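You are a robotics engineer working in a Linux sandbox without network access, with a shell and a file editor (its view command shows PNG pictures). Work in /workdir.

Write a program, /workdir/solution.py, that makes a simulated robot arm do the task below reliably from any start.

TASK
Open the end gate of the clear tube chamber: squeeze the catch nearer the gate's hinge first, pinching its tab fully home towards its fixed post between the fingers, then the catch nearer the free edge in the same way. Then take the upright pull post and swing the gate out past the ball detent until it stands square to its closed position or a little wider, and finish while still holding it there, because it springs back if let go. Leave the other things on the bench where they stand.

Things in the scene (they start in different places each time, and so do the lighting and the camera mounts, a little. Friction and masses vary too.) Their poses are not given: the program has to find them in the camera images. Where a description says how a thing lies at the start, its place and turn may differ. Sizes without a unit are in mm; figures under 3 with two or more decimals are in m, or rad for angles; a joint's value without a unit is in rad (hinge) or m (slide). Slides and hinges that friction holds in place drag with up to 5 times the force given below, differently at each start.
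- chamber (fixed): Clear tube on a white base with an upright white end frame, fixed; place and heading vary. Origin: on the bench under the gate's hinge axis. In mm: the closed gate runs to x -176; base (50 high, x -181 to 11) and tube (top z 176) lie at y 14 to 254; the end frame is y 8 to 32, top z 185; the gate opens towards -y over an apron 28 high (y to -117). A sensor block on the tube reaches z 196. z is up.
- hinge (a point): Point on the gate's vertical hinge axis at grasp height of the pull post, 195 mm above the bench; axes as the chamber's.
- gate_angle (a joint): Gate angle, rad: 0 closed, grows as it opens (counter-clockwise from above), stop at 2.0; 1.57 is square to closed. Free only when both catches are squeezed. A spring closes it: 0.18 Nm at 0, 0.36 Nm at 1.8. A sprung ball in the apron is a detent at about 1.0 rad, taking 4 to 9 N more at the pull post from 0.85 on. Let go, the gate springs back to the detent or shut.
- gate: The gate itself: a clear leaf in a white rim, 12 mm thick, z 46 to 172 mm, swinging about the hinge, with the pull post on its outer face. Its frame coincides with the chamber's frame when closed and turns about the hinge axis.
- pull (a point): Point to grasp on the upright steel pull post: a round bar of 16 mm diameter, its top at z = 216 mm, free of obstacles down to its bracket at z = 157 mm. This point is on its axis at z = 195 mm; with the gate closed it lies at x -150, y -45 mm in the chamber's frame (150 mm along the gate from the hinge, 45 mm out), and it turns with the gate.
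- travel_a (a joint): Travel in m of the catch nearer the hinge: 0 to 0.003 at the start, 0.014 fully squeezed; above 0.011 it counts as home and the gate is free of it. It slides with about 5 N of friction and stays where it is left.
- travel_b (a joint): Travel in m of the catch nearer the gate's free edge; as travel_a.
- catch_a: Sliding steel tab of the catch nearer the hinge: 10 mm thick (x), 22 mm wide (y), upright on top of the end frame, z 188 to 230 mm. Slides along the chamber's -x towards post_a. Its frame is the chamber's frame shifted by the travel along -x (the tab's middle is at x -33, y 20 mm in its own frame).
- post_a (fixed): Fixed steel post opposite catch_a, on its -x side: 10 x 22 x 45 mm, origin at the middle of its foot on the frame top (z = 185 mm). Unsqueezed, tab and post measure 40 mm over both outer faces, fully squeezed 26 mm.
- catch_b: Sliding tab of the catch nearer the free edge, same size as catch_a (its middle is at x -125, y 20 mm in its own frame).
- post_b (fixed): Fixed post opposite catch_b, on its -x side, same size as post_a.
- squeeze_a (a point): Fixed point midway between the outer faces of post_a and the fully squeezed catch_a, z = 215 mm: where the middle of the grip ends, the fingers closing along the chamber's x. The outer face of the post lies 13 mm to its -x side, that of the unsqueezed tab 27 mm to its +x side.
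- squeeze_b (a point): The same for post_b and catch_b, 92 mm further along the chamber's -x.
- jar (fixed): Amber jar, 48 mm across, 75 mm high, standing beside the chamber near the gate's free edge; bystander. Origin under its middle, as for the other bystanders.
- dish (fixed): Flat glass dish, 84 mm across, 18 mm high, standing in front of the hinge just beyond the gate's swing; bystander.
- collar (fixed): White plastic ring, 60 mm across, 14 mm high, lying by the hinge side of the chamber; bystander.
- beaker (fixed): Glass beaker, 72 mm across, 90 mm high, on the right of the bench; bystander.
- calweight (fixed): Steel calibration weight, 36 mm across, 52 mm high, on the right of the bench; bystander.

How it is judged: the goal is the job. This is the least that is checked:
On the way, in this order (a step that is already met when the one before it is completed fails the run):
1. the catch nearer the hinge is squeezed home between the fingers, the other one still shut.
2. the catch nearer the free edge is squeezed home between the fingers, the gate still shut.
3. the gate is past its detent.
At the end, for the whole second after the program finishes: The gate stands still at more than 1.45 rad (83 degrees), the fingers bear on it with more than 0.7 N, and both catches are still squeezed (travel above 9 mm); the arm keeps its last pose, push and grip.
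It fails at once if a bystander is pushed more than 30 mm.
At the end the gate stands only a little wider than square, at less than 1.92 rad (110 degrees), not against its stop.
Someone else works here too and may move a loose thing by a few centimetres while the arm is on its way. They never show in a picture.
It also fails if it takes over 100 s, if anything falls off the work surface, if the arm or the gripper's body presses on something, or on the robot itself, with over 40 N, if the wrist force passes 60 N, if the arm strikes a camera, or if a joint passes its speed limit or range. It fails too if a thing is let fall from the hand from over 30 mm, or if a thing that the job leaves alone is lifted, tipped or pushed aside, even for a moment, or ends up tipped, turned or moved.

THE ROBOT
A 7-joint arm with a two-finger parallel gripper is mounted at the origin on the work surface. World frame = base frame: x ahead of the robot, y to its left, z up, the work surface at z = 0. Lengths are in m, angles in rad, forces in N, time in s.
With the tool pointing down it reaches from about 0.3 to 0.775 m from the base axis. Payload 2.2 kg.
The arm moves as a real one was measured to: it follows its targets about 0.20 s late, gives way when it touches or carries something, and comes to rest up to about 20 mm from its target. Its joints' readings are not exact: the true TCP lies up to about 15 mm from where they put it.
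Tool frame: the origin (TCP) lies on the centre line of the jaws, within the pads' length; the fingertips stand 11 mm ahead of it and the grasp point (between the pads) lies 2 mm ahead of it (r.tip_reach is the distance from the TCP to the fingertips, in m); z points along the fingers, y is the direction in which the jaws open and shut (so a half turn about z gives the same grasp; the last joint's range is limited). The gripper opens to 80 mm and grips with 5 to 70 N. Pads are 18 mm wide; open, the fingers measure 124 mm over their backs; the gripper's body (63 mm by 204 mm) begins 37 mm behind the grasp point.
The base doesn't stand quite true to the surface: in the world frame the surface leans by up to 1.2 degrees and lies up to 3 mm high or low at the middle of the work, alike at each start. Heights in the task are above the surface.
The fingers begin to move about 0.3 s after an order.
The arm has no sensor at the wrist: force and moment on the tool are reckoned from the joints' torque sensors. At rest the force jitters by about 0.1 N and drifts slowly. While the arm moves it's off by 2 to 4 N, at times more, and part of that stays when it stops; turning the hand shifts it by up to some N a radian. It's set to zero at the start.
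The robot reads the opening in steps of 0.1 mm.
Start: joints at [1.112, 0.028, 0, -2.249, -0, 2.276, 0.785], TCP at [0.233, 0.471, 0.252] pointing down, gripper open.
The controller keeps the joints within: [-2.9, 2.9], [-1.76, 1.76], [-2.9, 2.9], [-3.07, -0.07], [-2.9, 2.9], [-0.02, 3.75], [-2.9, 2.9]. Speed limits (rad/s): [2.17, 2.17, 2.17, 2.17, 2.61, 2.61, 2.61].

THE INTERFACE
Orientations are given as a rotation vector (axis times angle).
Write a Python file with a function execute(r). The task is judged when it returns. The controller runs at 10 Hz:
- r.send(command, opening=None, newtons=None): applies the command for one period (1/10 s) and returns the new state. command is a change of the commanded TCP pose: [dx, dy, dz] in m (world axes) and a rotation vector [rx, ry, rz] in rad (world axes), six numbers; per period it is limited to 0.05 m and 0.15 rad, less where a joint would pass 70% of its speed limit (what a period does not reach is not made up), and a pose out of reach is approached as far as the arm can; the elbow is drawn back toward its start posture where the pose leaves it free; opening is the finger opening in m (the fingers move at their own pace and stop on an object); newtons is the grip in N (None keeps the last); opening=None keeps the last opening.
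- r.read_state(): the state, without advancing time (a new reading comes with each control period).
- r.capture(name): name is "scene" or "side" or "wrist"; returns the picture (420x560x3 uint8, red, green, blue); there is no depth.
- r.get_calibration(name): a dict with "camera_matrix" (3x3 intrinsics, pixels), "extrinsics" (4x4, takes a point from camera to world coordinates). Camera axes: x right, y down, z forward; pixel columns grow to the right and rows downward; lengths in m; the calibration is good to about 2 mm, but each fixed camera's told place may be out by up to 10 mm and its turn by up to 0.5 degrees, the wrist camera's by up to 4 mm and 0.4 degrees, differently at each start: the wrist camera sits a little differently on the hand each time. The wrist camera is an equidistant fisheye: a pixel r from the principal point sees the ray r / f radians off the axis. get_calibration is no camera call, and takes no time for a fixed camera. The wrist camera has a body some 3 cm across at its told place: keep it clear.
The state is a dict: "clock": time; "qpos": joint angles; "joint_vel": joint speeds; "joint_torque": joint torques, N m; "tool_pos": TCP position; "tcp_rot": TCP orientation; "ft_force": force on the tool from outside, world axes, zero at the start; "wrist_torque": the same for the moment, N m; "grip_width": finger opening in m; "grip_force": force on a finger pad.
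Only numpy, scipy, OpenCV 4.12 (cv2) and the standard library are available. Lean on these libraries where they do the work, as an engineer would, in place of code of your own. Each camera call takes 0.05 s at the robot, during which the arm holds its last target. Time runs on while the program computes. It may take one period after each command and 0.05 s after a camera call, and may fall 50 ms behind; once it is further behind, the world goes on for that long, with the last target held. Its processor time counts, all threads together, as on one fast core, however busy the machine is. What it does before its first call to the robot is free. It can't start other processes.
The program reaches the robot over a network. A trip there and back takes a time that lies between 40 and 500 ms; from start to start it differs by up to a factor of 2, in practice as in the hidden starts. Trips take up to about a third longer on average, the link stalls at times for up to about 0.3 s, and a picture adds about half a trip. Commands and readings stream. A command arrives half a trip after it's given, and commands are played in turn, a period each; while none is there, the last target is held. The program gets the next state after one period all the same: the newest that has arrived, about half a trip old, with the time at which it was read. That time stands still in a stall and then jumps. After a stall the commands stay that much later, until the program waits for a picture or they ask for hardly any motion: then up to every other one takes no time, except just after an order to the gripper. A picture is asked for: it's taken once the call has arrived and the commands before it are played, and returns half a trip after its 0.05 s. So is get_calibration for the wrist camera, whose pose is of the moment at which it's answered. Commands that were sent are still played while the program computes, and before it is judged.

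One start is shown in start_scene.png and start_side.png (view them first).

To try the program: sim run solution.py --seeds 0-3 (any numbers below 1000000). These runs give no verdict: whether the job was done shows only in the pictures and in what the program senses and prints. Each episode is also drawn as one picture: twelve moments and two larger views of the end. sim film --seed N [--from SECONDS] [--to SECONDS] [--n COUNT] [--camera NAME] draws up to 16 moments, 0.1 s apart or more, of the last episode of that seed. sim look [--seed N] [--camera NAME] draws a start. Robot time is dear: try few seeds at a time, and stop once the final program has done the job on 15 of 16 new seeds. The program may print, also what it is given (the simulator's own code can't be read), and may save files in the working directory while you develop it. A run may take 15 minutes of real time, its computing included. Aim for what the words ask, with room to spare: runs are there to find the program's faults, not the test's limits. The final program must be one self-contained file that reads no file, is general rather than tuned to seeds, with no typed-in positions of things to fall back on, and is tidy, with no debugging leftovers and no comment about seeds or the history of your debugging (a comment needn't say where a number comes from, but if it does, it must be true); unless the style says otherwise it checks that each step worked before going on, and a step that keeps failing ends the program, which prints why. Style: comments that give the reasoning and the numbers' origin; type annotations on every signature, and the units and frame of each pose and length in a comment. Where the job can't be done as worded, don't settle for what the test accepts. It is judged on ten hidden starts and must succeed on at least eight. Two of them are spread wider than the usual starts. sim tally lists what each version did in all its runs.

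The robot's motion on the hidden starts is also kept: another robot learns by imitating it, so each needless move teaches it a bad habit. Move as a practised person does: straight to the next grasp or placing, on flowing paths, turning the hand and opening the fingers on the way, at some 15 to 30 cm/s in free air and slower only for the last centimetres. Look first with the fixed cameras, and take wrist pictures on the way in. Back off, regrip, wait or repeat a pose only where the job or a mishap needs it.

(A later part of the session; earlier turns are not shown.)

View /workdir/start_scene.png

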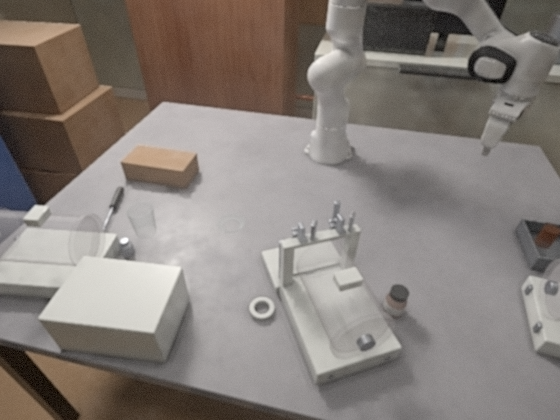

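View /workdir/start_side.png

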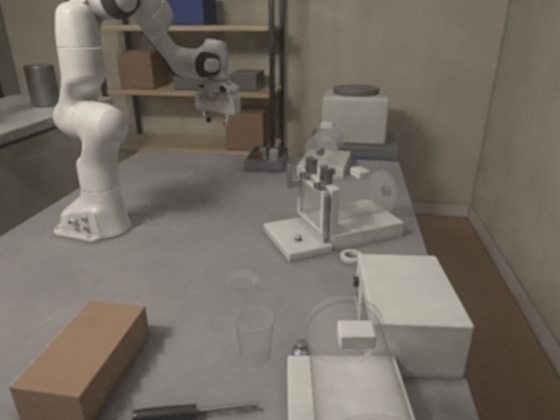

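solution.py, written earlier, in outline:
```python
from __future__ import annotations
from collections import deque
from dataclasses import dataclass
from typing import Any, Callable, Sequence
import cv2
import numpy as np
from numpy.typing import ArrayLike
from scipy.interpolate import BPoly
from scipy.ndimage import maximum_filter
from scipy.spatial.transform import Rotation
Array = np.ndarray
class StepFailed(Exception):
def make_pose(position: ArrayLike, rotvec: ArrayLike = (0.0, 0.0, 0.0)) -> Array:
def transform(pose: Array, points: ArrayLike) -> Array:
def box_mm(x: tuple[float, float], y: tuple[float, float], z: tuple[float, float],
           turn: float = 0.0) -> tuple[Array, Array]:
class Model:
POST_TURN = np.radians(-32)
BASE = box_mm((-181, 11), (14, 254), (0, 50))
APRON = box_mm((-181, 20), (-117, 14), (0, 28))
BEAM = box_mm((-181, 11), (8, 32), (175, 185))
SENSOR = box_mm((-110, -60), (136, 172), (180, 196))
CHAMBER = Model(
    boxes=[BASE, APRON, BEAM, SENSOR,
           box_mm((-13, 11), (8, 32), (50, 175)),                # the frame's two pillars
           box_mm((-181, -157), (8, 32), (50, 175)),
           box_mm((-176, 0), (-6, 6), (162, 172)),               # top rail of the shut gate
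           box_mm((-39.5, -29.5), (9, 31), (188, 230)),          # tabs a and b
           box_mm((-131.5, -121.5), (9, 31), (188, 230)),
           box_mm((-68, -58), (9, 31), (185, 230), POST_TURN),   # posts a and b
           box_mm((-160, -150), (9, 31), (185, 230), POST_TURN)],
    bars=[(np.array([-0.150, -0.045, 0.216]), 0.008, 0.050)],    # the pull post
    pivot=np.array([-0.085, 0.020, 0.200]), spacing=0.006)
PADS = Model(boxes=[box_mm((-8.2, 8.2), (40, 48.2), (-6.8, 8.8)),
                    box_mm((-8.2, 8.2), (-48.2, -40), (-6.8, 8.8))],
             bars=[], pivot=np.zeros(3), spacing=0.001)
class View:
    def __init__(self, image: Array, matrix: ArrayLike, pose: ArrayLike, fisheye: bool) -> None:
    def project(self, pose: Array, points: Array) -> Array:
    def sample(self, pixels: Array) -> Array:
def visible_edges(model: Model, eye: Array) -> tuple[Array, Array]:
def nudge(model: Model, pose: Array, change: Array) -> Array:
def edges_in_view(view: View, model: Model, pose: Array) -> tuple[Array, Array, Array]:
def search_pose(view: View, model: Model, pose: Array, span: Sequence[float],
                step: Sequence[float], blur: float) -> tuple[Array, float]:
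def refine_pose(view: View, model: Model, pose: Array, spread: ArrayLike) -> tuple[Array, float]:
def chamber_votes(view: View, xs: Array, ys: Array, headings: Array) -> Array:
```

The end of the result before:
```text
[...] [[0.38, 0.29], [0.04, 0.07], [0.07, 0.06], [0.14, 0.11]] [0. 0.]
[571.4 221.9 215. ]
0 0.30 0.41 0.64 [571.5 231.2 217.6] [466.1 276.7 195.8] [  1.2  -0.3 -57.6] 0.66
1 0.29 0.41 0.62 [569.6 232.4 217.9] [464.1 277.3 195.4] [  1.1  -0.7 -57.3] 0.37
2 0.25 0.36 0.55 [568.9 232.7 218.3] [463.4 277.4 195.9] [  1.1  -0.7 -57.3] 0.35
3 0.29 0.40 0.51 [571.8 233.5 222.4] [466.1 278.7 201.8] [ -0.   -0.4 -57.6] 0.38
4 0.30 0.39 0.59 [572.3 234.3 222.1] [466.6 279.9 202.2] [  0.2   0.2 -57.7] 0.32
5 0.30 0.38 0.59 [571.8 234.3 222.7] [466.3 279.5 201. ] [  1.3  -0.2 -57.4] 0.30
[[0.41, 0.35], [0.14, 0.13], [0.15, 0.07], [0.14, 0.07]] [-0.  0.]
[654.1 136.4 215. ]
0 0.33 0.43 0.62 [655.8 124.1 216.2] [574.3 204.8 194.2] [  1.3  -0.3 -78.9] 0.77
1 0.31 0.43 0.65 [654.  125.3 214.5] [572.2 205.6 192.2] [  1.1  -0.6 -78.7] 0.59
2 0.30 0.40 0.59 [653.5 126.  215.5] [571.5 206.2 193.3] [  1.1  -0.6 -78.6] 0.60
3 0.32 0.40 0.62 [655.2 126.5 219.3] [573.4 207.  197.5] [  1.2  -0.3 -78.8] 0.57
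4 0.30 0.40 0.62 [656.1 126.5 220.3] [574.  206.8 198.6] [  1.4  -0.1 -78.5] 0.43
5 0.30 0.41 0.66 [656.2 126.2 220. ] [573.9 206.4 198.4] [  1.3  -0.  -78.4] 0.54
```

```bash
cd /workdir; sed -i '/print(\[\[round/d' solution.py; cat >> solution.py <<'E'


# -------------------------------------------------------------------------------------- motion

PERIOD = 0.1  # s, of the controller


def smooth(share: float) -> float:
    """Rise from 0 to 1 with no slope at either end."""
    share = min(max(share, 0.0), 1.0)
    return share * share * (3 - 2 * share)


def pace(length: float, speed: float) -> Array:
    """Distance (m) covered after each period along a path of this length, at speed (m/s) at most.

    Braking (0.35 m/s^2) is gentler than starting (0.6), so only the last centimetres are slow.
    """
    marks = np.linspace(0, length, 201)
    middles = (marks[1:] + marks[:-1]) / 2
    speeds = np.minimum(speed, np.sqrt(2 * np.minimum(0.6 * middles, 0.35 * (length - middles))))
    times = np.r_[0, np.cumsum(np.diff(marks) / speeds)]
    return np.interp(np.linspace(0, times[-1], int(times[-1] / PERIOD) + 2)[1:], times, marks)


class Arm:
    """Moves the TCP along paths, and trims away the offset that joint friction leaves."""

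    def __init__(self, robot: Any) -> None:
        self.robot = robot
        self.state = robot.read_state()
        self.target = self.pose()  # where the TCP is wanted: world pose
        self.trim = np.zeros(3)    # what is commanded on top of that: world, m
        # Wanted positions, newest first. Readings trail by 3 or 4 periods (0.2 s of lag plus
        # the network's trip), and by up to 3 more after a stall of the link.
        self.trail = deque([self.target[:3, 3]] * 9, maxlen=9)
        self.speed = 0.0           # of the TCP, m/s

    def pose(self) -> Array:
        """World pose of the TCP in the newest reading."""
        return make_pose(self.state["tool_pos"], self.state["tcp_rot"])

    def offset(self) -> Array:
        """From the TCP to where it should be by now (world, m), leaving out what is mere lag."""
        position, trail = np.asarray(self.state["tool_pos"]), np.array(self.trail)
        if self.speed < 0.02:
            return trail[3] - position
        starts, steps = trail[3:], trail[2:-1] - trail[3:]
        shares = ((position - starts) * steps).sum(axis=1) / ((steps ** 2).sum(axis=1) + 1e-12)
        gaps = starts + np.clip(shares, 0, 1)[:, None] * steps - position
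        return gaps[np.linalg.norm(gaps, axis=1).argmin()]

    def step(self, target: Array | None = None, opening: float | None = None,
             newtons: float | None = None, free: bool = True) -> None:
        """Spend one period on the way to target (world pose); opening in m, grip in N.

        free=False is for a hand that holds something fixed: trimming would then only push.
        """
        target = self.target if target is None else target
        trim = self.trim
        if free:
            # A gain of 0.18 a period is about the most that does not ring with 4 periods of
            # delay; the arm rests up to 20 mm off, so more than 25 mm of trim is never right.
            trim = np.clip(trim + 0.18 * np.clip(self.offset(), -0.007, 0.007), -0.025, 0.025)
        shift = target[:3, 3] - self.target[:3, 3] + trim - self.trim
        turn = Rotation.from_matrix(target[:3, :3] @ self.target[:3, :3].T).as_rotvec()
        before, self.state = self.state, self.robot.send(np.r_[shift, turn], opening, newtons)
        elapsed = self.state["clock"] - before["clock"]
        if elapsed > 0.02:  # the clock stands still while the link stalls
            self.speed = np.linalg.norm(self.state["tool_pos"] - before["tool_pos"]) / elapsed
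        self.target, self.trim = target, trim
        self.trail.appendleft(target[:3, 3])

    def refresh(self) -> None:
        """Catch up after a pause for a picture, in which the arm has reached its last target."""
        self.state, self.speed = self.robot.read_state(), np.inf

    def check_force(self, rest: Array, limit: float) -> None:
        """Fail if the force on the tool has changed from rest (world, N) by more than limit."""
        force = np.linalg.norm(self.state["ft_force"] - rest)
        if force > limit:
            raise StepFailed(f"the hand met {force:.0f} N of resistance")

    def curve(self, via: Sequence[Array], goal: Array, speed: float,
              opening: float | None = None, limit: float = 15.0) -> None:
        """Move to goal (world pose) on the Bezier curve with the control points via (world, m).

        The hand turns and the fingers go to opening (m) on the way. The force reading is off by
        2 to 4 N in motion, so the default limit (N) is only passed by a real contact.
        """
        start, rest = self.target, self.state["ft_force"]
        controls = np.array([start[:3, 3], *via, goal[:3, 3]])
        points = BPoly(controls[:, None], [0, 1])(np.linspace(0, 1, 200))
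        marks = np.r_[0, np.cumsum(np.linalg.norm(np.diff(points, axis=0), axis=1))]
        turn = Rotation.from_matrix(start[:3, :3].T @ goal[:3, :3]).as_rotvec()
        # A turn on the spot counts as 0.25 m of path a radian, to stay within 0.15 rad a period.
        length = max(marks[-1], 0.25 * np.linalg.norm(turn), 0.001)
        for share in pace(length, speed) / length:
            target = start @ make_pose((0, 0, 0), turn * smooth(share / 0.9))
            target[:3, 3] = [np.interp(share * marks[-1], marks, axis) for axis in points.T]
            self.step(target, opening)
            self.check_force(rest, limit)

    def settle(self, tolerance: ArrayLike) -> None:
        """Go on trimming until the TCP is within tolerance (tool axes, m) of its target."""
        rest = self.state["ft_force"]
        for _ in range(30):
            miss = transform(np.linalg.inv(self.target), self.state["tool_pos"])
            if np.all(np.abs(miss) < tolerance):
                return
            self.step()
            self.check_force(rest, 15.0)
        raise StepFailed(f"the hand stays {1000 * np.linalg.norm(miss):.0f} mm from its target")

    def wait_for_grip(self, newtons: float) -> float:
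        """Hold still until the closing fingers have stopped; returns their opening (m)."""
        for _ in range(25):
            before = self.state
            self.step(free=False)
            if (self.state["clock"] > before["clock"] + 0.05
                    and abs(self.state["grip_width"] - before["grip_width"]) < 0.0005
                    and self.state["grip_force"] > 0.5 * newtons):
                break
        return self.state["grip_width"]

    def release(self, opening: float) -> None:
        """Open the fingers to opening (m). They start 0.3 s after the order and the arm 0.2 s
        after its own, so two periods later the hand may be sent on its way."""
        for _ in range(2):
            self.step(opening=opening, free=False)


# ---------------------------------------------------------------------------------------- task

# TCP places in the chamber frame, m. The pads' middle lies 2 mm beyond the TCP.
# A catch is entered midway between the tab's outer face and the outer corner of its askew post
# (4.5 mm to +x of the squeeze point), and 3 mm to -y of the tab's middle, towards that corner.
CATCH_A = np.array([-0.0505, 0.017, 0.217])
CATCH_B = CATCH_A - (0.092, 0, 0)
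PULL = np.array([-0.150, -0.045, 0.199])
LOOK_HEIGHT = 0.295  # fingertips 54 mm over the tabs, twice the error before the wrist picture

# The hand points down and closes along the chamber's x, its camera over the tube, from where
# it sees frame, catches and pull post at once: tool axes in the chamber frame, as columns.
HAND_AXES = np.array([[0.0, 1.0, 0.0], [1.0, 0.0, 0.0], [0.0, 0.0, -1.0]])

CATCH_OPENING = 0.066  # m: 10 mm spare at each side, and as much from the neighbouring catch
PULL_OPENING = 0.056   # m: slides off the squeezed catch with 12 mm spare at each side
HOME_WIDTH = 0.0325    # m
SQUEEZE_FORCE = 50.0   # N: twice the 25 N that a catch may drag with
PULL_FORCE = 60.0      # N: the pads carry up to 12 N of spring and detent by friction
OPEN_ANGLE = 1.68      # rad: 96 degrees, well inside both square (1.57) and the limit (1.92)


class GateOpener:
    """The job's steps, and what has been seen of the chamber."""

    def __init__(self, robot: Any) -> None:
        self.robot, self.arm = robot, Arm(robot)
        self.chamber = np.eye(4)      # world pose
        self.mount = np.eye(4)        # pose of the wrist camera in the tool frame
        self.lens = np.eye(3)         # the wrist camera's intrinsics, pixels

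    def hand_at(self, place: ArrayLike) -> Array:
        """World pose of the TCP at place (chamber frame, m), square to the chamber."""
        pose = make_pose(place)
        pose[:3, :3] = HAND_AXES
        return self.chamber @ pose

    def above(self, place: Array, height: float) -> Array:
        """World point at height (m over the bench) above place (chamber frame, m)."""
        return transform(self.chamber, (*place[:2], height))

    def calibrate_wrist(self) -> None:
        """Correct the wrist camera's told place (up to 4 mm out) by where it sees the pads."""
        told = self.robot.get_calibration("wrist")
        self.arm.refresh()
        self.lens, mount = told["camera_matrix"], np.linalg.inv(self.arm.pose()) @ told["extrinsics"]
        view = View(self.robot.capture("wrist"), self.lens, mount, fisheye=True)
        pads, _ = search_pose(view, PADS, np.eye(4), (0.006, 0.006, 0.006, 0),
                              (0.001, 0.001, 0.001, 1), blur=1.2)
        pads, fit = refine_pose(view, PADS, pads, [0.003] * 6)
        # Good fits reach 0.5 to 0.7. Without one, the told place is still good enough to try.
        self.mount = np.linalg.inv(pads) @ mount if fit > 0.35 else mount
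        print("pads", np.round(pads[:3, 3] * 1e3, 1), round(fit, 2))  #DEV

    def survey(self) -> None:
        """Find the chamber with the fixed cameras."""
        views = []
        for name in ("scene", "side"):
            told = self.robot.get_calibration(name)
            views.append(View(self.robot.capture(name), told["camera_matrix"], told["extrinsics"],
                              fisheye=False))
        self.chamber, score = find_chamber(views)
        print("survey", np.round(self.chamber[:2, 3], 3), round(np.degrees(np.arctan2(self.chamber[1, 0], self.chamber[0, 0]))), round(score, 2))  #DEV
        if score < 0.22:  # the chamber scores 0.3 to 0.4, other things up to 0.2
            raise StepFailed("the fixed cameras do not show the chamber")

    def look(self) -> None:
        """Place the chamber relative to the hand with a wrist picture."""
        before = self.arm.state
        image = self.robot.capture("wrist")
        self.arm.refresh()
        after = self.arm.state
        # The hand is still sinking its last millimetres. The picture is older than the reading
        # that comes with it by the camera's 0.05 s and a part of the trip, some 0.08 s in all.
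        age = min(0.08 / max(after["clock"] - before["clock"], 1e-3), 1.0)
        hand = make_pose(after["tool_pos"] + age * (before["tool_pos"] - after["tool_pos"]),
                         after["tcp_rot"])
        view = View(image, self.lens, hand @ self.mount, fisheye=True)
        # The span covers the fixed cameras' error (15 mm) plus the joint readings' (15 mm).
        pose, _ = search_pose(view, CHAMBER, self.chamber, (0.032, 0.032, 0.02, 0.07),
                              (0.004, 0.004, 0.005, 0.023), blur=2.5)
        pose, _ = search_pose(view, CHAMBER, pose, (0.0045, 0.0045, 0.006, 0.024),
                              (0.0015, 0.0015, 0.002, 0.012), blur=1.2)
        pose, fit = refine_pose(view, CHAMBER, pose, [0.005] * 3 + [0.02] * 3)
        print("look", np.round(transform(np.linalg.inv(self.chamber), transform(pose, CATCH_A)) - CATCH_A, 4), round(fit, 2))  #DEV
        if fit < 0.45:  # right fits reach 0.55 to 0.7
            raise StepFailed("the wrist picture does not match the chamber")
        self.chamber = pose
        self.arm.refresh()

    def fly_in(self) -> None:
        """Arc over the bench to above the first catch, arriving from straight overhead."""
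        here, top = self.arm.target[:3, 3], self.above(CATCH_A, LOOK_HEIGHT + 0.06)
        climb = np.r_[0.75 * here[:2] + 0.25 * top[:2], top[2]]
        self.arm.curve([climb, top, top], self.hand_at((*CATCH_A[:2], LOOK_HEIGHT)), 0.30,
                       CATCH_OPENING)

    def back_off(self, place: Array) -> None:
        """After a mishap: let go, and rise to the looking height over place (chamber frame, m)."""
        self.arm.release(CATCH_OPENING)
        self.arm.trim = np.clip(self.arm.trim, -0.01, 0.01)
        up = self.above(transform(np.linalg.inv(self.chamber), self.arm.target[:3, 3]), LOOK_HEIGHT)
        self.arm.curve([up, up], self.hand_at((*place[:2], LOOK_HEIGHT)), 0.15, limit=np.inf)
        self.arm.settle(0.005)

    def descend(self, place: Array, opening: float) -> None:
        """Look, then sink to place (chamber frame, m), in line with it before the tabs' height."""
        self.look()
        in_line = self.above(place, LOOK_HEIGHT - 0.02)
        self.arm.curve([in_line, in_line], self.hand_at(place), 0.15, opening)

    def hop_to_catch_b(self) -> None:
        """Lift the fingers over the tabs and lower them around the second catch."""
        self.arm.release(CATCH_OPENING)
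        # With these control points the fingertips are above the tabs (230 mm) before they have
        # moved 4 mm sideways, and pass 22 mm over them.
        out, down = self.above(CATCH_A - (0.005, 0, 0), 0.267), self.above(CATCH_B, 0.267)
        self.arm.curve([out, out, down, down], self.hand_at(CATCH_B), 0.20)

    def slide_to_pull(self) -> None:
        """The pull post is straight ahead of the second catch: slide off the one, around the other."""
        self.arm.release(PULL_OPENING)
        # Stay at the catch's height until clear of its hook, which reaches out to y -24 mm.
        over = self.above(PULL, CATCH_B[2] + 0.004)
        self.arm.curve([over, over], self.hand_at(PULL), 0.15)

    def squeeze(self, place: Array) -> None:
        """Pinch home the catch at place (chamber frame, m), which the fingers stand around."""
        self.arm.settle((0.003, 0.005, 0.008))
        # The post stays put, so the grip's middle follows half the tab's travel: the hand goes
        # along as the fingers close, rather than being dragged.
        for share in (0.0, 0.2, 0.6, 1.0):
            self.arm.step(self.hand_at(place - (0.006 * share, 0, 0)), 0.0, SQUEEZE_FORCE,
                          free=False)
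        width = self.arm.wait_for_grip(SQUEEZE_FORCE)
        print("squeeze", round(width, 4), np.round(self.arm.state["ft_force"], 1))  #DEV
        if not 0.024 < width < HOME_WIDTH:
            raise StepFailed(f"the fingers stopped {1000 * width:.1f} mm apart")

    def check_post(self) -> None:
        """Fail unless the fingers hold something as thick as the pull post (16 mm)."""
        if not 0.012 < self.arm.state["grip_width"] < 0.019:
            raise StepFailed("the pull post is not between the fingers")

    def swing(self) -> None:
        """Take the pull post, which the fingers stand around, and swing the gate open."""
        arm = self.arm
        arm.settle((0.0025, 0.004, 0.006))
        arm.step(opening=0.0, newtons=PULL_FORCE)
        arm.wait_for_grip(PULL_FORCE)
        self.check_post()

        # The hand turns with the gate about the hinge, so the post does not twist in the pads.
        inverse, rest = np.linalg.inv(self.chamber), arm.state["ft_force"]
        held = inverse @ arm.target                         # TCP pose in the gate's frame
        shut = transform(inverse, arm.state["tool_pos"])    # chamber frame, m
        radius = np.hypot(*PULL[:2])                        # m
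        ordered, angle = 0.0, 0.0                           # rad
        for _ in range(3):
            # The first round is the whole swing; another makes up what the arm gave way.
            start, turn = ordered, OPEN_ANGLE - angle
            for share in pace(abs(turn) * radius, 0.16) / (abs(turn) * radius):
                ordered = start + share * turn
                arm.step(self.chamber @ make_pose((0, 0, 0), (0, 0, ordered)) @ held, free=False)
                self.check_post()
                arm.check_force(rest, 35.0)
            for periods in range(20):
                arm.step(free=False)
                if periods >= 3 and arm.speed < 0.003:
                    break
            self.check_post()
            now = transform(inverse, arm.state["tool_pos"])
            angle = np.angle(complex(*now[:2]) / complex(*shut[:2]))
            if abs(angle - OPEN_ANGLE) < 0.07:
                print(f"Holding the gate open at {np.degrees(angle):.0f} degrees.")
                return
        raise StepFailed(f"the gate stands at {np.degrees(angle):.0f} degrees")

    def attempt(self, name: str, place: Array, opening: float, approach: Callable[[], None],
                action: Callable[[], None]) -> None:
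        """Approach and act; after a failure come in afresh from above place (chamber frame, m)."""
        for tries_left in (2, 1, 0):
            try:
                if tries_left == 2:
                    approach()
                else:
                    self.back_off(place)
                    self.descend(place, opening)
                action()
                return
            except StepFailed as failure:
                if not tries_left:
                    raise StepFailed(f"{name} failed three times: {failure}") from failure
                print(f"Trying {name} again: {failure}.")

    def run(self) -> None:
        """The whole job."""
        self.calibrate_wrist()
        self.survey()
        self.fly_in()
        self.attempt("the catch at the hinge", CATCH_A, CATCH_OPENING,
                     lambda: self.descend(CATCH_A, CATCH_OPENING), lambda: self.squeeze(CATCH_A))
        self.attempt("the catch at the free edge", CATCH_B, CATCH_OPENING,
                     self.hop_to_catch_b, lambda: self.squeeze(CATCH_B))
        self.attempt("the swing", PULL, PULL_OPENING, self.slide_to_pull, self.swing)


def execute(r: Any) -> None:
    """Do the job with the robot r; if a step keeps failing, stop and print why."""
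    try:
        GateOpener(r).run()
    except StepFailed as failure:
        print(f"Stopped: {failure}.")
E
cat > dev/tail.py <<'E'

import pickle
_log=[];_pics=[]
_step=Arm.step
def _s(self,target=None,opening=None,newtons=None,free=True):
    _step(self,target,opening,newtons,free);_log.append((self.target.copy(),self.trim.copy(),opening,free,self.state,_G[0].chamber.copy()))
Arm.step=_s
_G=[]
class _R:
    def __init__(s,r):s.r=r
    def __getattr__(s,k):return getattr(s.r,k)
    def capture(s,n):
        b=s.r.read_state();im=s.r.capture(n);_pics.append((n,im,b,s.r.read_state()));return im
def execute(r):
    g=GateOpener(_R(r));_G.append(g)
    try:g.run()
    except StepFailed as f:print('Stopped:',f)
    end={n:(r.capture(n),r.get_calibration(n)) for n in('wrist','scene','side')}
    key=int(end['scene'][1]['extrinsics'][0][3]*1e6);print('key',key)
    pickle.dump(dict(log=_log,pics=_pics,end=end,mount=g.mount,lens=g.lens,T=g.chamber,s=r.read_state()),open(f'/workdir/data/r{key}.pkl','wb'))
E
cat > dev/show.py <<'E'
import sys;sys.path.insert(0,'.')
from solution import *
import pickle
np.set_printoptions(precision=1,suppress=True,linewidth=200,floatmode='fixed',sign=' ')
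d=pickle.load(open(f'data/r{sys.argv[1]}.pkl','rb'));I=np.linalg.inv(d['T'])
for t,trim,op,free,s,_ in d['log'][int(sys.argv[2]):]:
    print('%5.2f'%s['clock'],transform(I,t[:3,3])*1e3,transform(I,s['tool_pos'])*1e3,I[:3,:3]@trim*1e3,op,int(free),'w%.1f f%.0f'%(s['grip_width']*1e3,s['grip_force']),I[:3,:3]@s['ft_force'])
E
cat solution.py dev/tail.py > dev/rec.py; sim run dev/rec.py --seeds 2; python3 dev/show.py 1239666 20
```

```text
seed 2: ran (18.15 s, 0.82 s of it while the program computed)
  peaks (forces smoothed over 0.04 s; joint_speed as a share of its limit): {'wrist_N': 12.13, 'joint_speed': 0.56}
  printed:
    pads [-2.7  1.4  0.2] 0.62
    survey [0.645 0.079] -79 0.38
    look [0.0077 0.0007 0.0004] 0.59
    squeeze 0.0293 [-1.6 -1.8  0.2]
    squeeze 0.0296 [-5.7 -2.4  1.1]
    Holding the gate open at 93 degrees.
    key 1239666
seed 2 drawn, picture: /workdir/pics/film_22_2.png
1 run
 3.23 [-73.4   5.0 335.3] [-128.2  -50.8  349.0] [-7.3  5.3  0.6] 0.066 1 w66.0 f0 [-0.5 -1.0  0.5]
 3.33 [-62.9  13.6 326.0] [-109.6  -32.9  346.0] [-8.3  6.4  0.1] 0.066 1 w66.0 f0 [ 0.4 -0.4  0.3]
 3.42 [-58.6  17.0 314.2] [-94.4 -17.9 341.6] [-9.0  7.3 -0.1] 0.066 1 w66.0 f0 [ 1.5 -0.7 -0.5]
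 3.52 [-57.8  17.6 304.4] [-79.2  -2.6 334.0] [-9.5  7.9  0.0] 0.066 1 w66.0 f0 [ 1.7 -0.5  1.2]
 3.62 [-57.7  17.6 298.0] [-69.6   7.5 323.7] [-9.6  8.3  0.7] 0.066 1 w66.0 f0 [ 1.4 -1.0  0.7]
 3.72 [-57.8  17.5 294.6] [-65.8  12.3 312.7] [-9.1  8.9  1.8] 0.066 1 w66.0 f0 [ 1.6 -1.8 -0.6]
 4.39 [-56.6  17.4 291.6] [-68.1  19.3 293.5] [-7.8  8.7  3.0] 0.066 1 w66.0 f0 [ 1.3  0.5  0.9]
 4.49 [-53.9  17.2 283.6] [-68.1  19.3 293.5] [-6.6  8.5  4.3] 0.066 1 w66.0 f0 [ 0.6  0.9  0.9]
 4.58 [-51.5  17.1 270.8] [-68.0  19.3 293.3] [-5.3  8.3  5.1] 0.066 1 w66.0 f0 [ 0.1  0.4  1.9]
 4.69 [-50.7  17.0 256.8] [-66.4  19.9 292.1] [-4.1  8.1  5.3] 0.066 1 w66.0 f0 [ 1.2 -1.0  1.7]
 4.79 [-50.5  17.0 243.2] [-63.1  21.3 287.4] [-2.8  7.8  5.2] 0.066 1 w66.0 f0 [ 1.0  0.1  1.6]
 4.88 [-50.5  17.0 232.1] [-59.7  22.2 278.4] [-1.7  7.1  5.7] 0.066 1 w66.0 f0 [ 1.6  0.7  2.1]
 4.99 [-50.5  17.0 224.0] [-56.7  22.6 263.3] [-0.6  6.2  5.9] 0.066 1 w66.0 f0 [-0.1 -0.6  0.4]
 5.09 [-50.5  17.0 219.0] [-55.2  22.4 248.4] [ 0.4  5.2  6.0] 0.066 1 w66.0 f0 [ 1.7 -0.4 -0.3]
 5.19 [-50.5  17.0 217.0] [-54.5  21.7 235.9] [ 1.2  4.2  6.0] 0.066 1 w66.0 f0 [ 0.7 -1.2  1.0]
 5.29 [-50.5  17.0 217.0] [-54.1  21.0 227.4] [ 2.0  3.4  6.0] None 1 w66.0 f0 [-0.5 -0.5 -0.1]
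 5.39 [-50.5  17.0 217.0] [-53.6  20.2 222.7] [ 2.6  2.7  6.0] None 1 w66.0 f0 [ 0.5 -1.7  0.5]
 5.49 [-50.5  17.0 217.0] [-53.0  19.7 220.9] [ 3.2  2.1  6.0] None 1 w66.0 f0 [ 0.5 -1.2  1.2]
 5.60 [-50.5  17.0 217.0] [-52.0  19.7 220.3] [ 3.2  2.1  6.0] 0.0 0 w66.0 f0 [ 0.3 -0.9  0.6]
 5.69 [-51.7  17.0 217.0] [-51.3  19.7 220.0] [ 3.2  2.1  6.0] 0.0 0 w66.0 f0 [ 0.4 -0.8  1.2]
 5.79 [-54.1  17.0 217.0] [-50.8  19.7 219.7] [ 3.2  2.1  6.0] 0.0 0 w66.0 f0 [ 0.5 -0.9  1.5]
 5.89 [-56.5  17.0 217.0] [-50.9  19.8 219.5] [ 3.2  2.1  6.0] 0.0 0 w66.0 f0 [ 0.6 -1.0  1.7]
 5.99 [-56.5  17.0 217.0] [-51.9  19.8 219.3] [ 3.2  2.1  6.0] None 0 w61.3 f0 [ 0.7 -1.2  1.1]
 6.09 [-56.5  17.0 217.0] [-53.9  19.9 219.1] [ 3.2  2.1  6.0] None 0 w51.9 f0 [ 0.3 -0.2 -0.1]
 6.19 [-56.5  17.0 217.0] [-51.1  19.8 218.8] [ 3.2  2.1  6.0] None 0 w42.0 f4 [ 4.8 -0.9 -0.3]
 6.29 [-56.5  17.0 217.0] [-55.5  19.9 218.9] [ 3.2  2.1  6.0] None 0 w32.3 f13 [ 1.5 -0.4  0.6]
 6.39 [-56.5  17.0 217.0] [-56.8  19.9 218.8] [ 3.2  2.1  6.0] None 0 w29.3 f50 [ 1.6 -1.1  0.7]
 6.48 [-56.5  17.0 217.0] [-56.8  19.9 218.8] [ 3.2  2.1  6.0] None 0 w29.3 f50 [ 1.5 -2.0  0.2]
 6.58 [-56.5  17.0 217.0] [-56.8  19.9 218.8] [ 3.2  2.1  6.0] 0.066 0 w29.3 f50 [ 1.6 -1.7  0.3]
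 6.69 [-56.5  17.0 217.0] [-56.8  19.9 218.8] [ 3.2  2.1  6.0] 0.066 0 w29.3 f50 [ 1.5 -1.7  0.4]
 6.79 [-56.4  17.0 220.9] [-56.8  19.9 218.8] [ 3.2  1.6  5.7] None 1 w29.3 f50 [ 1.4 -1.5  0.3]
 6.89 [-56.4  17.0 230.5] [-56.8  19.9 218.8] [ 3.3  1.0  5.3] None 1 w29.3 f50 [ 1.5 -1.2  0.3]
 6.99 [-58.6  17.0 245.8] [-56.6  19.9 219.0] [ 3.3  0.5  5.0] None 1 w34.1 f0 [ 1.7 -1.4 -0.1]
 7.09 [-71.8  17.0 259.4] [-56.4  20.2 220.9] [ 3.3  0.0  4.6] None 1 w43.3 f0 [ 1.9 -1.6 -1.2]
 7.19 [-90.9  17.0 263.6] [-56.5  21.2 227.3] [ 3.3 -0.6  4.6] None 1 w53.3 f0 [ 0.7 -1.4 -1.2]
 7.29 [-110.6   17.0  263.2] [-60.1  20.8 238.5] [ 3.3 -1.3  4.6] None 1 w62.8 f0 [ 2.8 -0.9 -2.1]
 7.39 [-128.9   17.0  258.2] [-70.4  19.9 251.5] [ 3.8 -2.0  4.7] None 1 w65.6 f0 [ 2.3 -0.1 -1.1]
 7.48 [-139.5   17.0  246.7] [-85.7  18.7 260.1] [ 4.4 -2.5  5.3] None 1 w65.9 f0 [ 1.9 -2.0 -0.6]
 7.59 [-142.1   17.0  234.4] [-108.0   17.3  263.3] [ 4.4 -2.8  5.7] None 1 w66.0 f0 [ 1.9  0.8  1.1]
 7.69 [-142.5   17.0  225.2] [-127.1   15.0  260.7] [ 4.4 -2.9  5.7] None 1 w66.0 f0 [ 1.3 -0.9 -0.1]
 7.80 [-142.5   17.0  219.5] [-139.7   11.8  252.8] [ 4.5 -2.5  5.3] None 1 w66.0 f0 [ 0.1 -0.9  0.1]
 7.89 [-142.5   17.0  217.0] [-142.8   10.7  243.2] [ 5.1 -1.6  4.8] None 1 w66.0 f0 [ 0.6 -0.0  1.1]
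 7.99 [-142.5   17.0  217.0] [-142.3   10.6  232.5] [ 5.6 -0.5  4.7] None 1 w66.0 f0 [ 1.0 -0.7  0.5]
 8.10 [-142.5   17.0  217.0] [-141.6   11.1  223.9] [ 5.6  0.7  4.7] None 1 w66.0 f0 [ 1.7 -1.2  0.7]
 8.20 [-142.5   17.0  217.0] [-140.9   11.6  219.9] [ 5.4  1.8  4.7] None 1 w66.0 f0 [ 0.5 -0.5 -0.4]
 8.29 [-142.5   17.0  217.0] [-140.4   11.8  219.1] [ 5.1  2.7  4.7] None 1 w66.0 f0 [ 0.4 -1.2  0.1]
 8.39 [-142.5   17.0  217.0] [-140.1   12.0  219.1] [ 4.8  3.7  4.3] None 1 w66.0 f0 [ 0.8 -1.1  0.4]
 8.48 [-142.5   17.0  217.0] [-140.1   12.1  219.2] [ 4.3  4.6  3.9] None 1 w66.0 f0 [ 1.0 -0.5  0.2]
 8.58 [-142.5   17.0  217.0] [-140.1   12.2  219.4] [ 3.9  5.5  3.5] None 1 w66.0 f0 [ 0.9 -1.3 -0.6]
 8.69 [-142.5   17.0  217.0] [-140.1   12.5  219.7] [ 3.4  6.3  3.1] None 1 w66.0 f0 [ 1.4 -1.5 -0.1]
 8.79 [-142.5   17.0  217.0] [-140.1   13.0  220.1] [ 3.0  7.1  2.6] None 1 w66.0 f0 [ 2.3 -0.7 -0.5]
 8.89 [-142.5   17.0  217.0] [-140.2   13.7  220.0] [ 2.6  7.8  2.1] None 1 w66.0 f0 [ 1.4 -0.3 -0.1]
 8.99 [-142.5   17.0  217.0] [-140.3   14.5  219.6] [ 2.2  8.4  1.5] None 1 w66.0 f0 [ 0.9 -0.5  0.5]
 9.09 [-142.5   17.0  217.0] [-140.4   15.3  219.0] [ 2.2  8.4  1.5] 0.0 0 w66.0 f0 [ 0.5 -1.2  0.5]
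 9.19 [-143.7   17.0  217.0] [-140.6   16.1  218.3] [ 2.2  8.4  1.5] 0.0 0 w66.0 f0 [ 2.1 -2.0  0.1]
 9.29 [-146.1   17.0  217.0] [-140.9   16.7  217.7] [ 2.2  8.4  1.5] 0.0 0 w66.0 f0 [ 2.1 -1.5 -0.3]
 9.39 [-148.5   17.0  217.0] [-141.4   17.1  217.3] [ 2.2  8.4  1.5] 0.0 0 w66.0 f0 [ 1.6 -1.7  0.1]
 9.49 [-148.5   17.0  217.0] [-142.4   17.3  217.3] [ 2.2  8.4  1.5] None 0 w61.3 f0 [ 2.2 -2.1  0.7]
 9.60 [-148.5   17.0  217.0] [-144.4   17.4  217.4] [ 2.2  8.4  1.5] None 0 w51.1 f0 [ 1.4 -1.6  0.2]
 9.62 [-148.5   17.0  217.0] [-144.7   17.4  217.4] [ 2.2  8.4  1.5] None 0 w49.4 f0 [ 1.2 -1.5  0.9]
 9.80 [-148.5   17.0  217.0] [-148.9   17.5  217.3] [ 2.2  8.4  1.5] None 0 w31.3 f8 [-1.8 -1.7 -0.9]
 9.89 [-148.5   17.0  217.0] [-149.4   17.6  217.2] [ 2.2  8.4  1.5] None 0 w29.6 f50 [ 1.1 -6.2  2.2]
 9.99 [-148.5   17.0  217.0] [-149.4   17.6  217.2] [ 2.2  8.4  1.5] None 0 w29.6 f50 [ 1.2 -6.1  1.2]
10.10 [-148.5   17.0  217.0] [-149.4   17.6  217.2] [ 2.2  8.4  1.5] 0.056 0 w29.6 f50 [ 1.4 -6.1  0.6]
10.18 [-148.5   17.0  217.0] [-149.4   17.6  217.2] [ 2.2  8.4  1.5] 0.056 0 w29.6 f50 [ 1.7 -6.2  0.7]
10.30 [-148.6   13.9  217.2] [-149.4   17.6  217.2] [ 2.3  8.3  1.5] None 1 w29.6 f50 [ 1.7 -5.9  0.6]
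10.39 [-148.8    5.7  217.7] [-149.4   17.6  217.2] [ 2.5  8.2  1.5] None 1 w29.6 f50 [ 1.6 -5.9  0.7]
10.49 [-149.1   -7.1  218.5] [-149.4   17.6  217.2] [ 2.7  8.1  1.4] None 1 w29.9 f38 [ 2.4 -6.7  2.7]
10.59 [-149.4  -20.9  219.0] [-149.4   17.6  217.2] [ 2.8  8.0  1.4] None 1 w36.6 f0 [ 2.6 -1.6 -0.7]
10.70 [-149.7  -34.2  218.4] [-149.3   16.9  216.4] [ 3.0  7.3  1.4] None 1 w47.0 f0 [ 1.2  1.1  0.2]
10.78 [-150.0  -43.3  213.4] [-148.9   13.9  214.4] [ 3.2  6.0  1.6] None 1 w54.0 f0 [ 0.8  0.2 -0.4]
10.89 [-150.0  -44.9  205.8] [-148.1    5.6  211.9] [ 3.3  6.0  2.1] None 1 w55.8 f0 [ 2.2  1.6 -0.1]
10.99 [-150.0  -45.0  201.0] [-147.8   -5.3  211.0] [ 3.2  6.1  3.1] None 1 w55.9 f0 [ 2.4  0.3 -0.5]
11.08 [-150.0  -45.0  199.0] [-147.8  -16.2  210.2] [ 2.9  6.1  4.4] None 1 w56.0 f0 [ 1.1  0.5  0.6]
11.19 [-150.0  -45.0  199.0] [-147.9  -26.9  207.6] [ 2.7  6.2  5.7] None 1 w56.0 f0 [ 1.6 -1.7  0.7]
11.29 [-150.0  -45.0  199.0] [-147.7  -32.7  203.6] [ 2.4  6.1  6.9] None 1 w56.0 f0 [ 0.8  0.2  0.9]
11.39 [-150.0  -45.0  199.0] [-147.4  -35.5  199.8] [ 2.2  4.9  7.0] None 1 w56.0 f0 [ 0.8 -1.1  0.4]
11.50 [-150.0  -45.0  199.0] [-147.3  -36.5  198.2] [ 1.8  3.7  7.0] None 1 w56.0 f0 [ 2.1 -0.8  0.3]
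11.59 [-150.0  -45.0  199.0] [-147.4  -36.4  198.5] [ 1.4  2.5  7.1] None 1 w56.0 f0 [ 0.9 -0.4 -0.5]
11.69 [-150.0  -45.0  199.0] [-147.6  -36.4  199.5] [ 1.0  1.3  7.2] None 1 w56.0 f0 [ 2.2 -0.2  0.0]
11.78 [-150.0  -45.0  199.0] [-147.9  -37.0  200.2] [ 0.6  0.0  7.1] None 1 w56.0 f0 [ 2.1  1.0  0.6]
11.89 [-150.0  -45.0  199.0] [-148.3  -38.2  200.5] [ 0.3 -1.2  6.9] None 1 w56.0 f0 [ 1.3  0.3 -0.0]
11.99 [-150.0  -45.0  199.0] [-148.8  -39.4  200.6] [ 0.0 -2.4  6.6] None 1 w56.0 f0 [ 1.3  0.6  0.9]
12.10 [-150.0  -45.0  199.0] [-149.3  -40.7  200.6] [-0.2 -3.4  6.3] None 1 w56.0 f0 [ 1.5  0.3 -0.9]
12.19 [-150.0  -45.0  199.0] [-149.6  -41.8  200.5] [-0.3 -4.2  6.0] None 1 w56.0 f0 [ 1.1  0.3 -0.2]
12.29 [-150.0  -45.0  199.0] [-149.9  -43.1  200.2] [-0.4 -4.7  5.7] None 1 w56.0 f0 [ 1.5  0.8 -0.4]
12.38 [-150.0  -45.0  199.0] [-150.2  -44.2  200.0] [-0.4 -5.1  5.5] 0.0 1 w56.0 f0 [ 1.5  0.2  0.5]
12.49 [-150.0  -45.0  199.0] [-150.4  -45.3  199.7] [-0.4 -5.1  5.5] None 0 w56.0 f0 [ 1.8  0.1 -0.6]
12.59 [-150.0  -45.0  199.0] [-150.4  -46.1  199.4] [-0.4 -5.1  5.5] None 0 w56.0 f0 [ 1.9 -0.3 -0.9]
12.70 [-150.0  -45.0  199.0] [-150.5  -46.8  199.2] [-0.4 -5.1  5.5] None 0 w56.0 f0 [ 2.4 -0.7  0.6]
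12.80 [-150.0  -45.0  199.0] [-150.4  -47.1  199.1] [-0.4 -5.1  5.5] None 0 w55.6 f0 [ 1.5 -0.3 -0.0]
12.88 [-150.0  -45.0  199.0] [-150.4  -47.3  199.1] [-0.4 -5.1  5.5] None 0 w49.9 f0 [ 1.6 -0.7  0.4]
12.99 [-150.0  -45.0  199.0] [-150.4  -47.3  199.1] [-0.4 -5.1  5.5] None 0 w39.4 f0 [ 1.8 -0.5  0.5]
13.10 [-150.0  -45.0  199.0] [-150.4  -47.4  199.2] [-0.4 -5.1  5.5] None 0 w28.6 f0 [ 1.7 -0.5  0.5]
13.19 [-150.0  -45.0  199.0] [-150.4  -47.4  199.1] [-0.4 -5.1  5.5] None 0 w19.5 f0 [ 1.9 -0.7  0.2]
13.29 [-150.0  -45.0  199.0] [-151.2  -47.4  199.1] [-0.4 -5.1  5.5] None 0 w15.1 f60 [ 0.8 -0.2  2.8]
13.40 [-150.0  -45.0  199.0] [-151.2  -47.4  199.2] [-0.4 -5.1  5.5] None 0 w15.1 f60 [ 1.4 -0.1  0.6]
13.49 [-148.7  -49.0  199.0] [-151.2  -47.4  199.2] [-0.4 -5.1  5.5] None 0 w15.1 f60 [ 1.4 -0.1  0.2]
13.59 [-145.4  -58.2  199.0] [-151.2  -47.4  199.2] [-0.4 -5.1  5.5] None 0 w15.1 f60 [ 1.5 -0.4  0.1]
13.69 [-139.2  -71.8  199.0] [-151.2  -47.4  199.1] [-0.4 -5.1  5.5] None 0 w15.1 f60 [ 1.4  0.1  0.5]
13.79 [-131.3  -85.3  199.0] [-151.1  -47.8  199.1] [-0.4 -5.1  5.5] None 0 w15.1 f60 [ 1.5  2.1  0.2]
13.89 [-122.1  -98.0  199.0] [-150.1  -50.8  199.1] [-0.4 -5.1  5.5] None 0 w15.1 f60 [ 1.5  1.5  1.5]
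13.99 [-111.7 -109.7  199.0] [-147.1  -58.6  199.2] [-0.4 -5.1  5.5] None 0 w15.1 f60 [ 0.5 -0.4  1.0]
14.10 [-100.2 -120.4  199.0] [-141.2  -71.2  199.2] [-0.4 -5.1  5.5] None 0 w15.1 f60 [-0.4 -0.4  0.9]
14.19 [ -87.7 -129.8  199.0] [-134.3  -83.1  199.2] [-0.4 -5.1  5.5] None 0 w15.1 f60 [-0.9 -2.1  1.1]
14.29 [ -74.3 -137.9  199.0] [-125.1  -96.0  199.2] [-0.4 -5.1  5.5] None 0 w15.1 f60 [-2.4 -0.6  0.7]
14.40 [ -60.1 -144.6  199.0] [-113.5 -109.2  199.2] [-0.4 -5.1  5.5] None 0 w15.2 f60 [-1.3 -0.3  0.6]
14.49 [ -45.3 -149.9  199.0] [-102.7 -119.3  199.1] [-0.4 -5.1  5.5] None 0 w15.2 f60 [-1.2  0.2 -0.0]
14.59 [ -30.1 -153.7  199.0] [ -89.9 -129.0  199.0] [-0.4 -5.1  5.5] None 0 w15.2 f60 [-1.5  0.7 -0.4]
14.69 [ -14.6 -155.9  199.0] [ -76.1 -137.4  198.9] [-0.4 -5.1  5.5] None 0 w15.2 f60 [-0.9  0.1 -1.9]
14.79 [   1.0 -156.6  199.0] [ -61.4 -144.4  198.7] [-0.4 -5.1  5.5] None 0 w15.2 f60 [-0.5 -0.4 -2.3]
14.90 [  16.7 -155.7  199.0] [ -48.9 -148.9  198.6] [-0.4 -5.1  5.5] None 0 w15.2 f60 [-4.8  1.4 -2.8]
14.99 [  31.9 -153.3  199.0] [ -36.0 -152.5  198.4] [-0.4 -5.1  5.5] None 0 w15.2 f60 [-1.6 -0.6 -1.8]
15.10 [  44.2 -150.2  199.0] [ -15.0 -156.2  198.1] [-0.4 -5.1  5.5] None 0 w15.2 f60 [-1.4  1.2 -4.6]
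15.19 [  53.0 -147.4  199.0] [   1.2 -157.1  197.9] [-0.4 -5.1  5.5] None 0 w15.2 f60 [-2.0  7.0 -9.4]
15.29 [  58.6 -145.2  199.0] [  15.8 -156.5  197.6] [-0.4 -5.1  5.5] None 0 w15.2 f60 [-2.1  9.1 -9.0]
15.39 [  61.1 -144.2  199.0] [  28.6 -154.7  197.4] [-0.4 -5.1  5.5] None 0 w15.1 f60 [-0.8  7.6 -6.3]
15.49 [  61.1 -144.2  199.0] [  39.5 -152.4  197.3] [-0.4 -5.1  5.5] None 0 w15.1 f60 [-2.5  7.7 -7.0]
15.59 [  61.1 -144.2  199.0] [  47.6 -150.2  197.1] [-0.4 -5.1  5.5] None 0 w15.1 f60 [-1.5  6.0 -6.3]
15.69 [  61.1 -144.2  199.0] [  52.6 -148.5  197.1] [-0.4 -5.1  5.5] None 0 w15.1 f60 [-0.5  5.0 -5.3]
15.79 [  61.1 -144.2  199.0] [  54.9 -147.7  197.0] [-0.4 -5.1  5.5] None 0 w15.1 f60 [-2.4  3.9 -5.4]
15.89 [  61.1 -144.2  199.0] [  55.4 -147.5  197.0] [-0.4 -5.1  5.5] None 0 w15.1 f60 [-2.8  5.1 -5.0]
16.00 [  61.1 -144.2  199.0] [  55.5 -147.5  197.0] [-0.4 -5.1  5.5] None 0 w15.1 f60 [-2.6  4.9 -4.6]
```

View /workdir/pics/film_22_2.png

```bash
cd /workdir; sim film --seed 2 --from 5.2 --to 16 --n 16 --camera wrist
```

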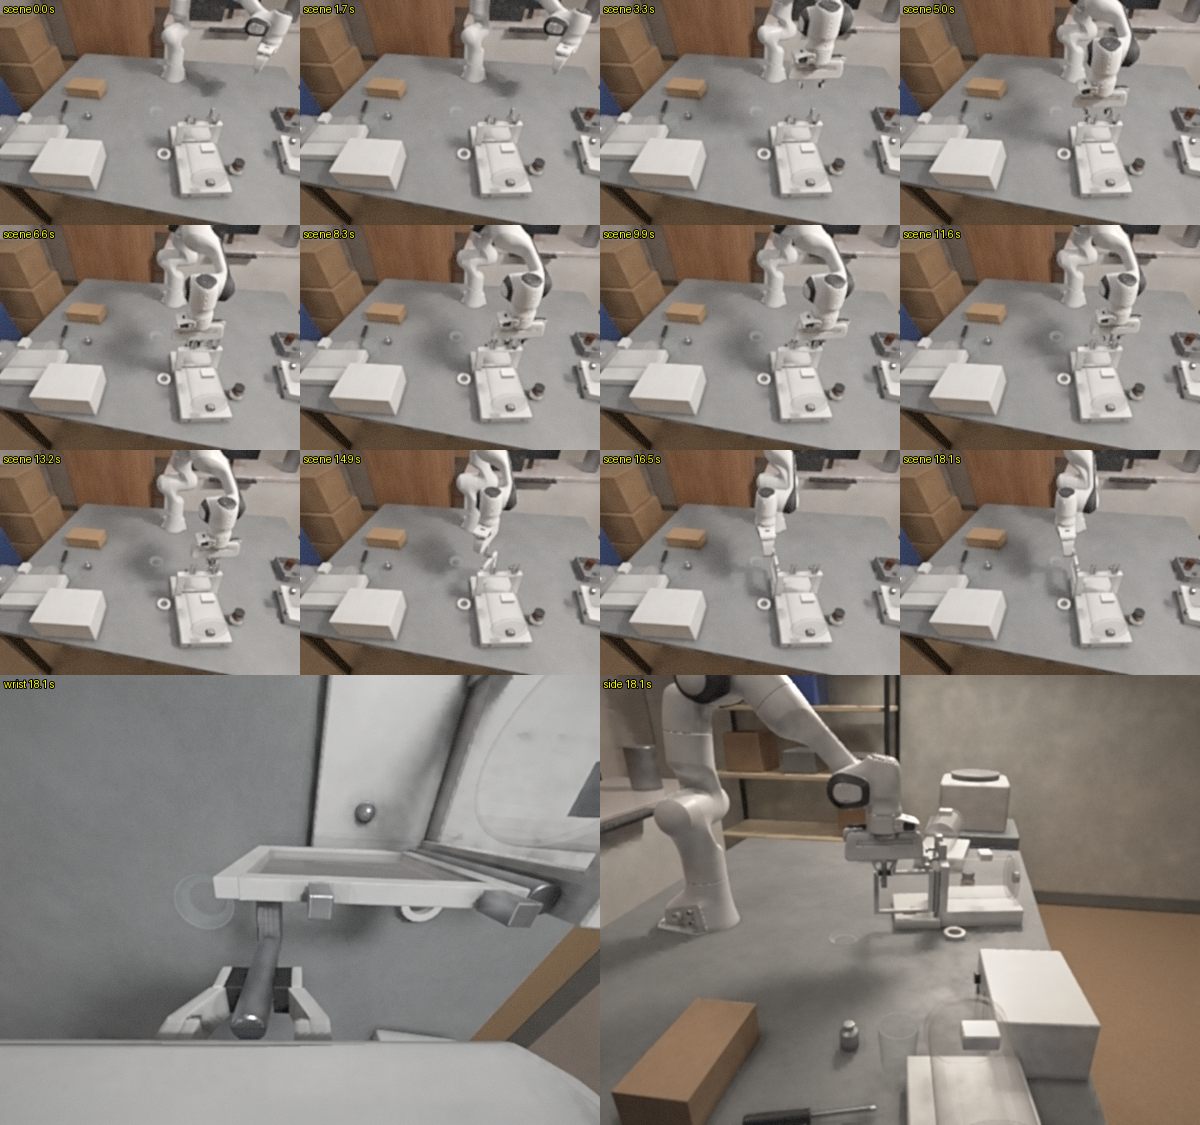

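```text
picture: /workdir/pics/part_0_2.png
```

View /workdir/pics/part_0_2.png

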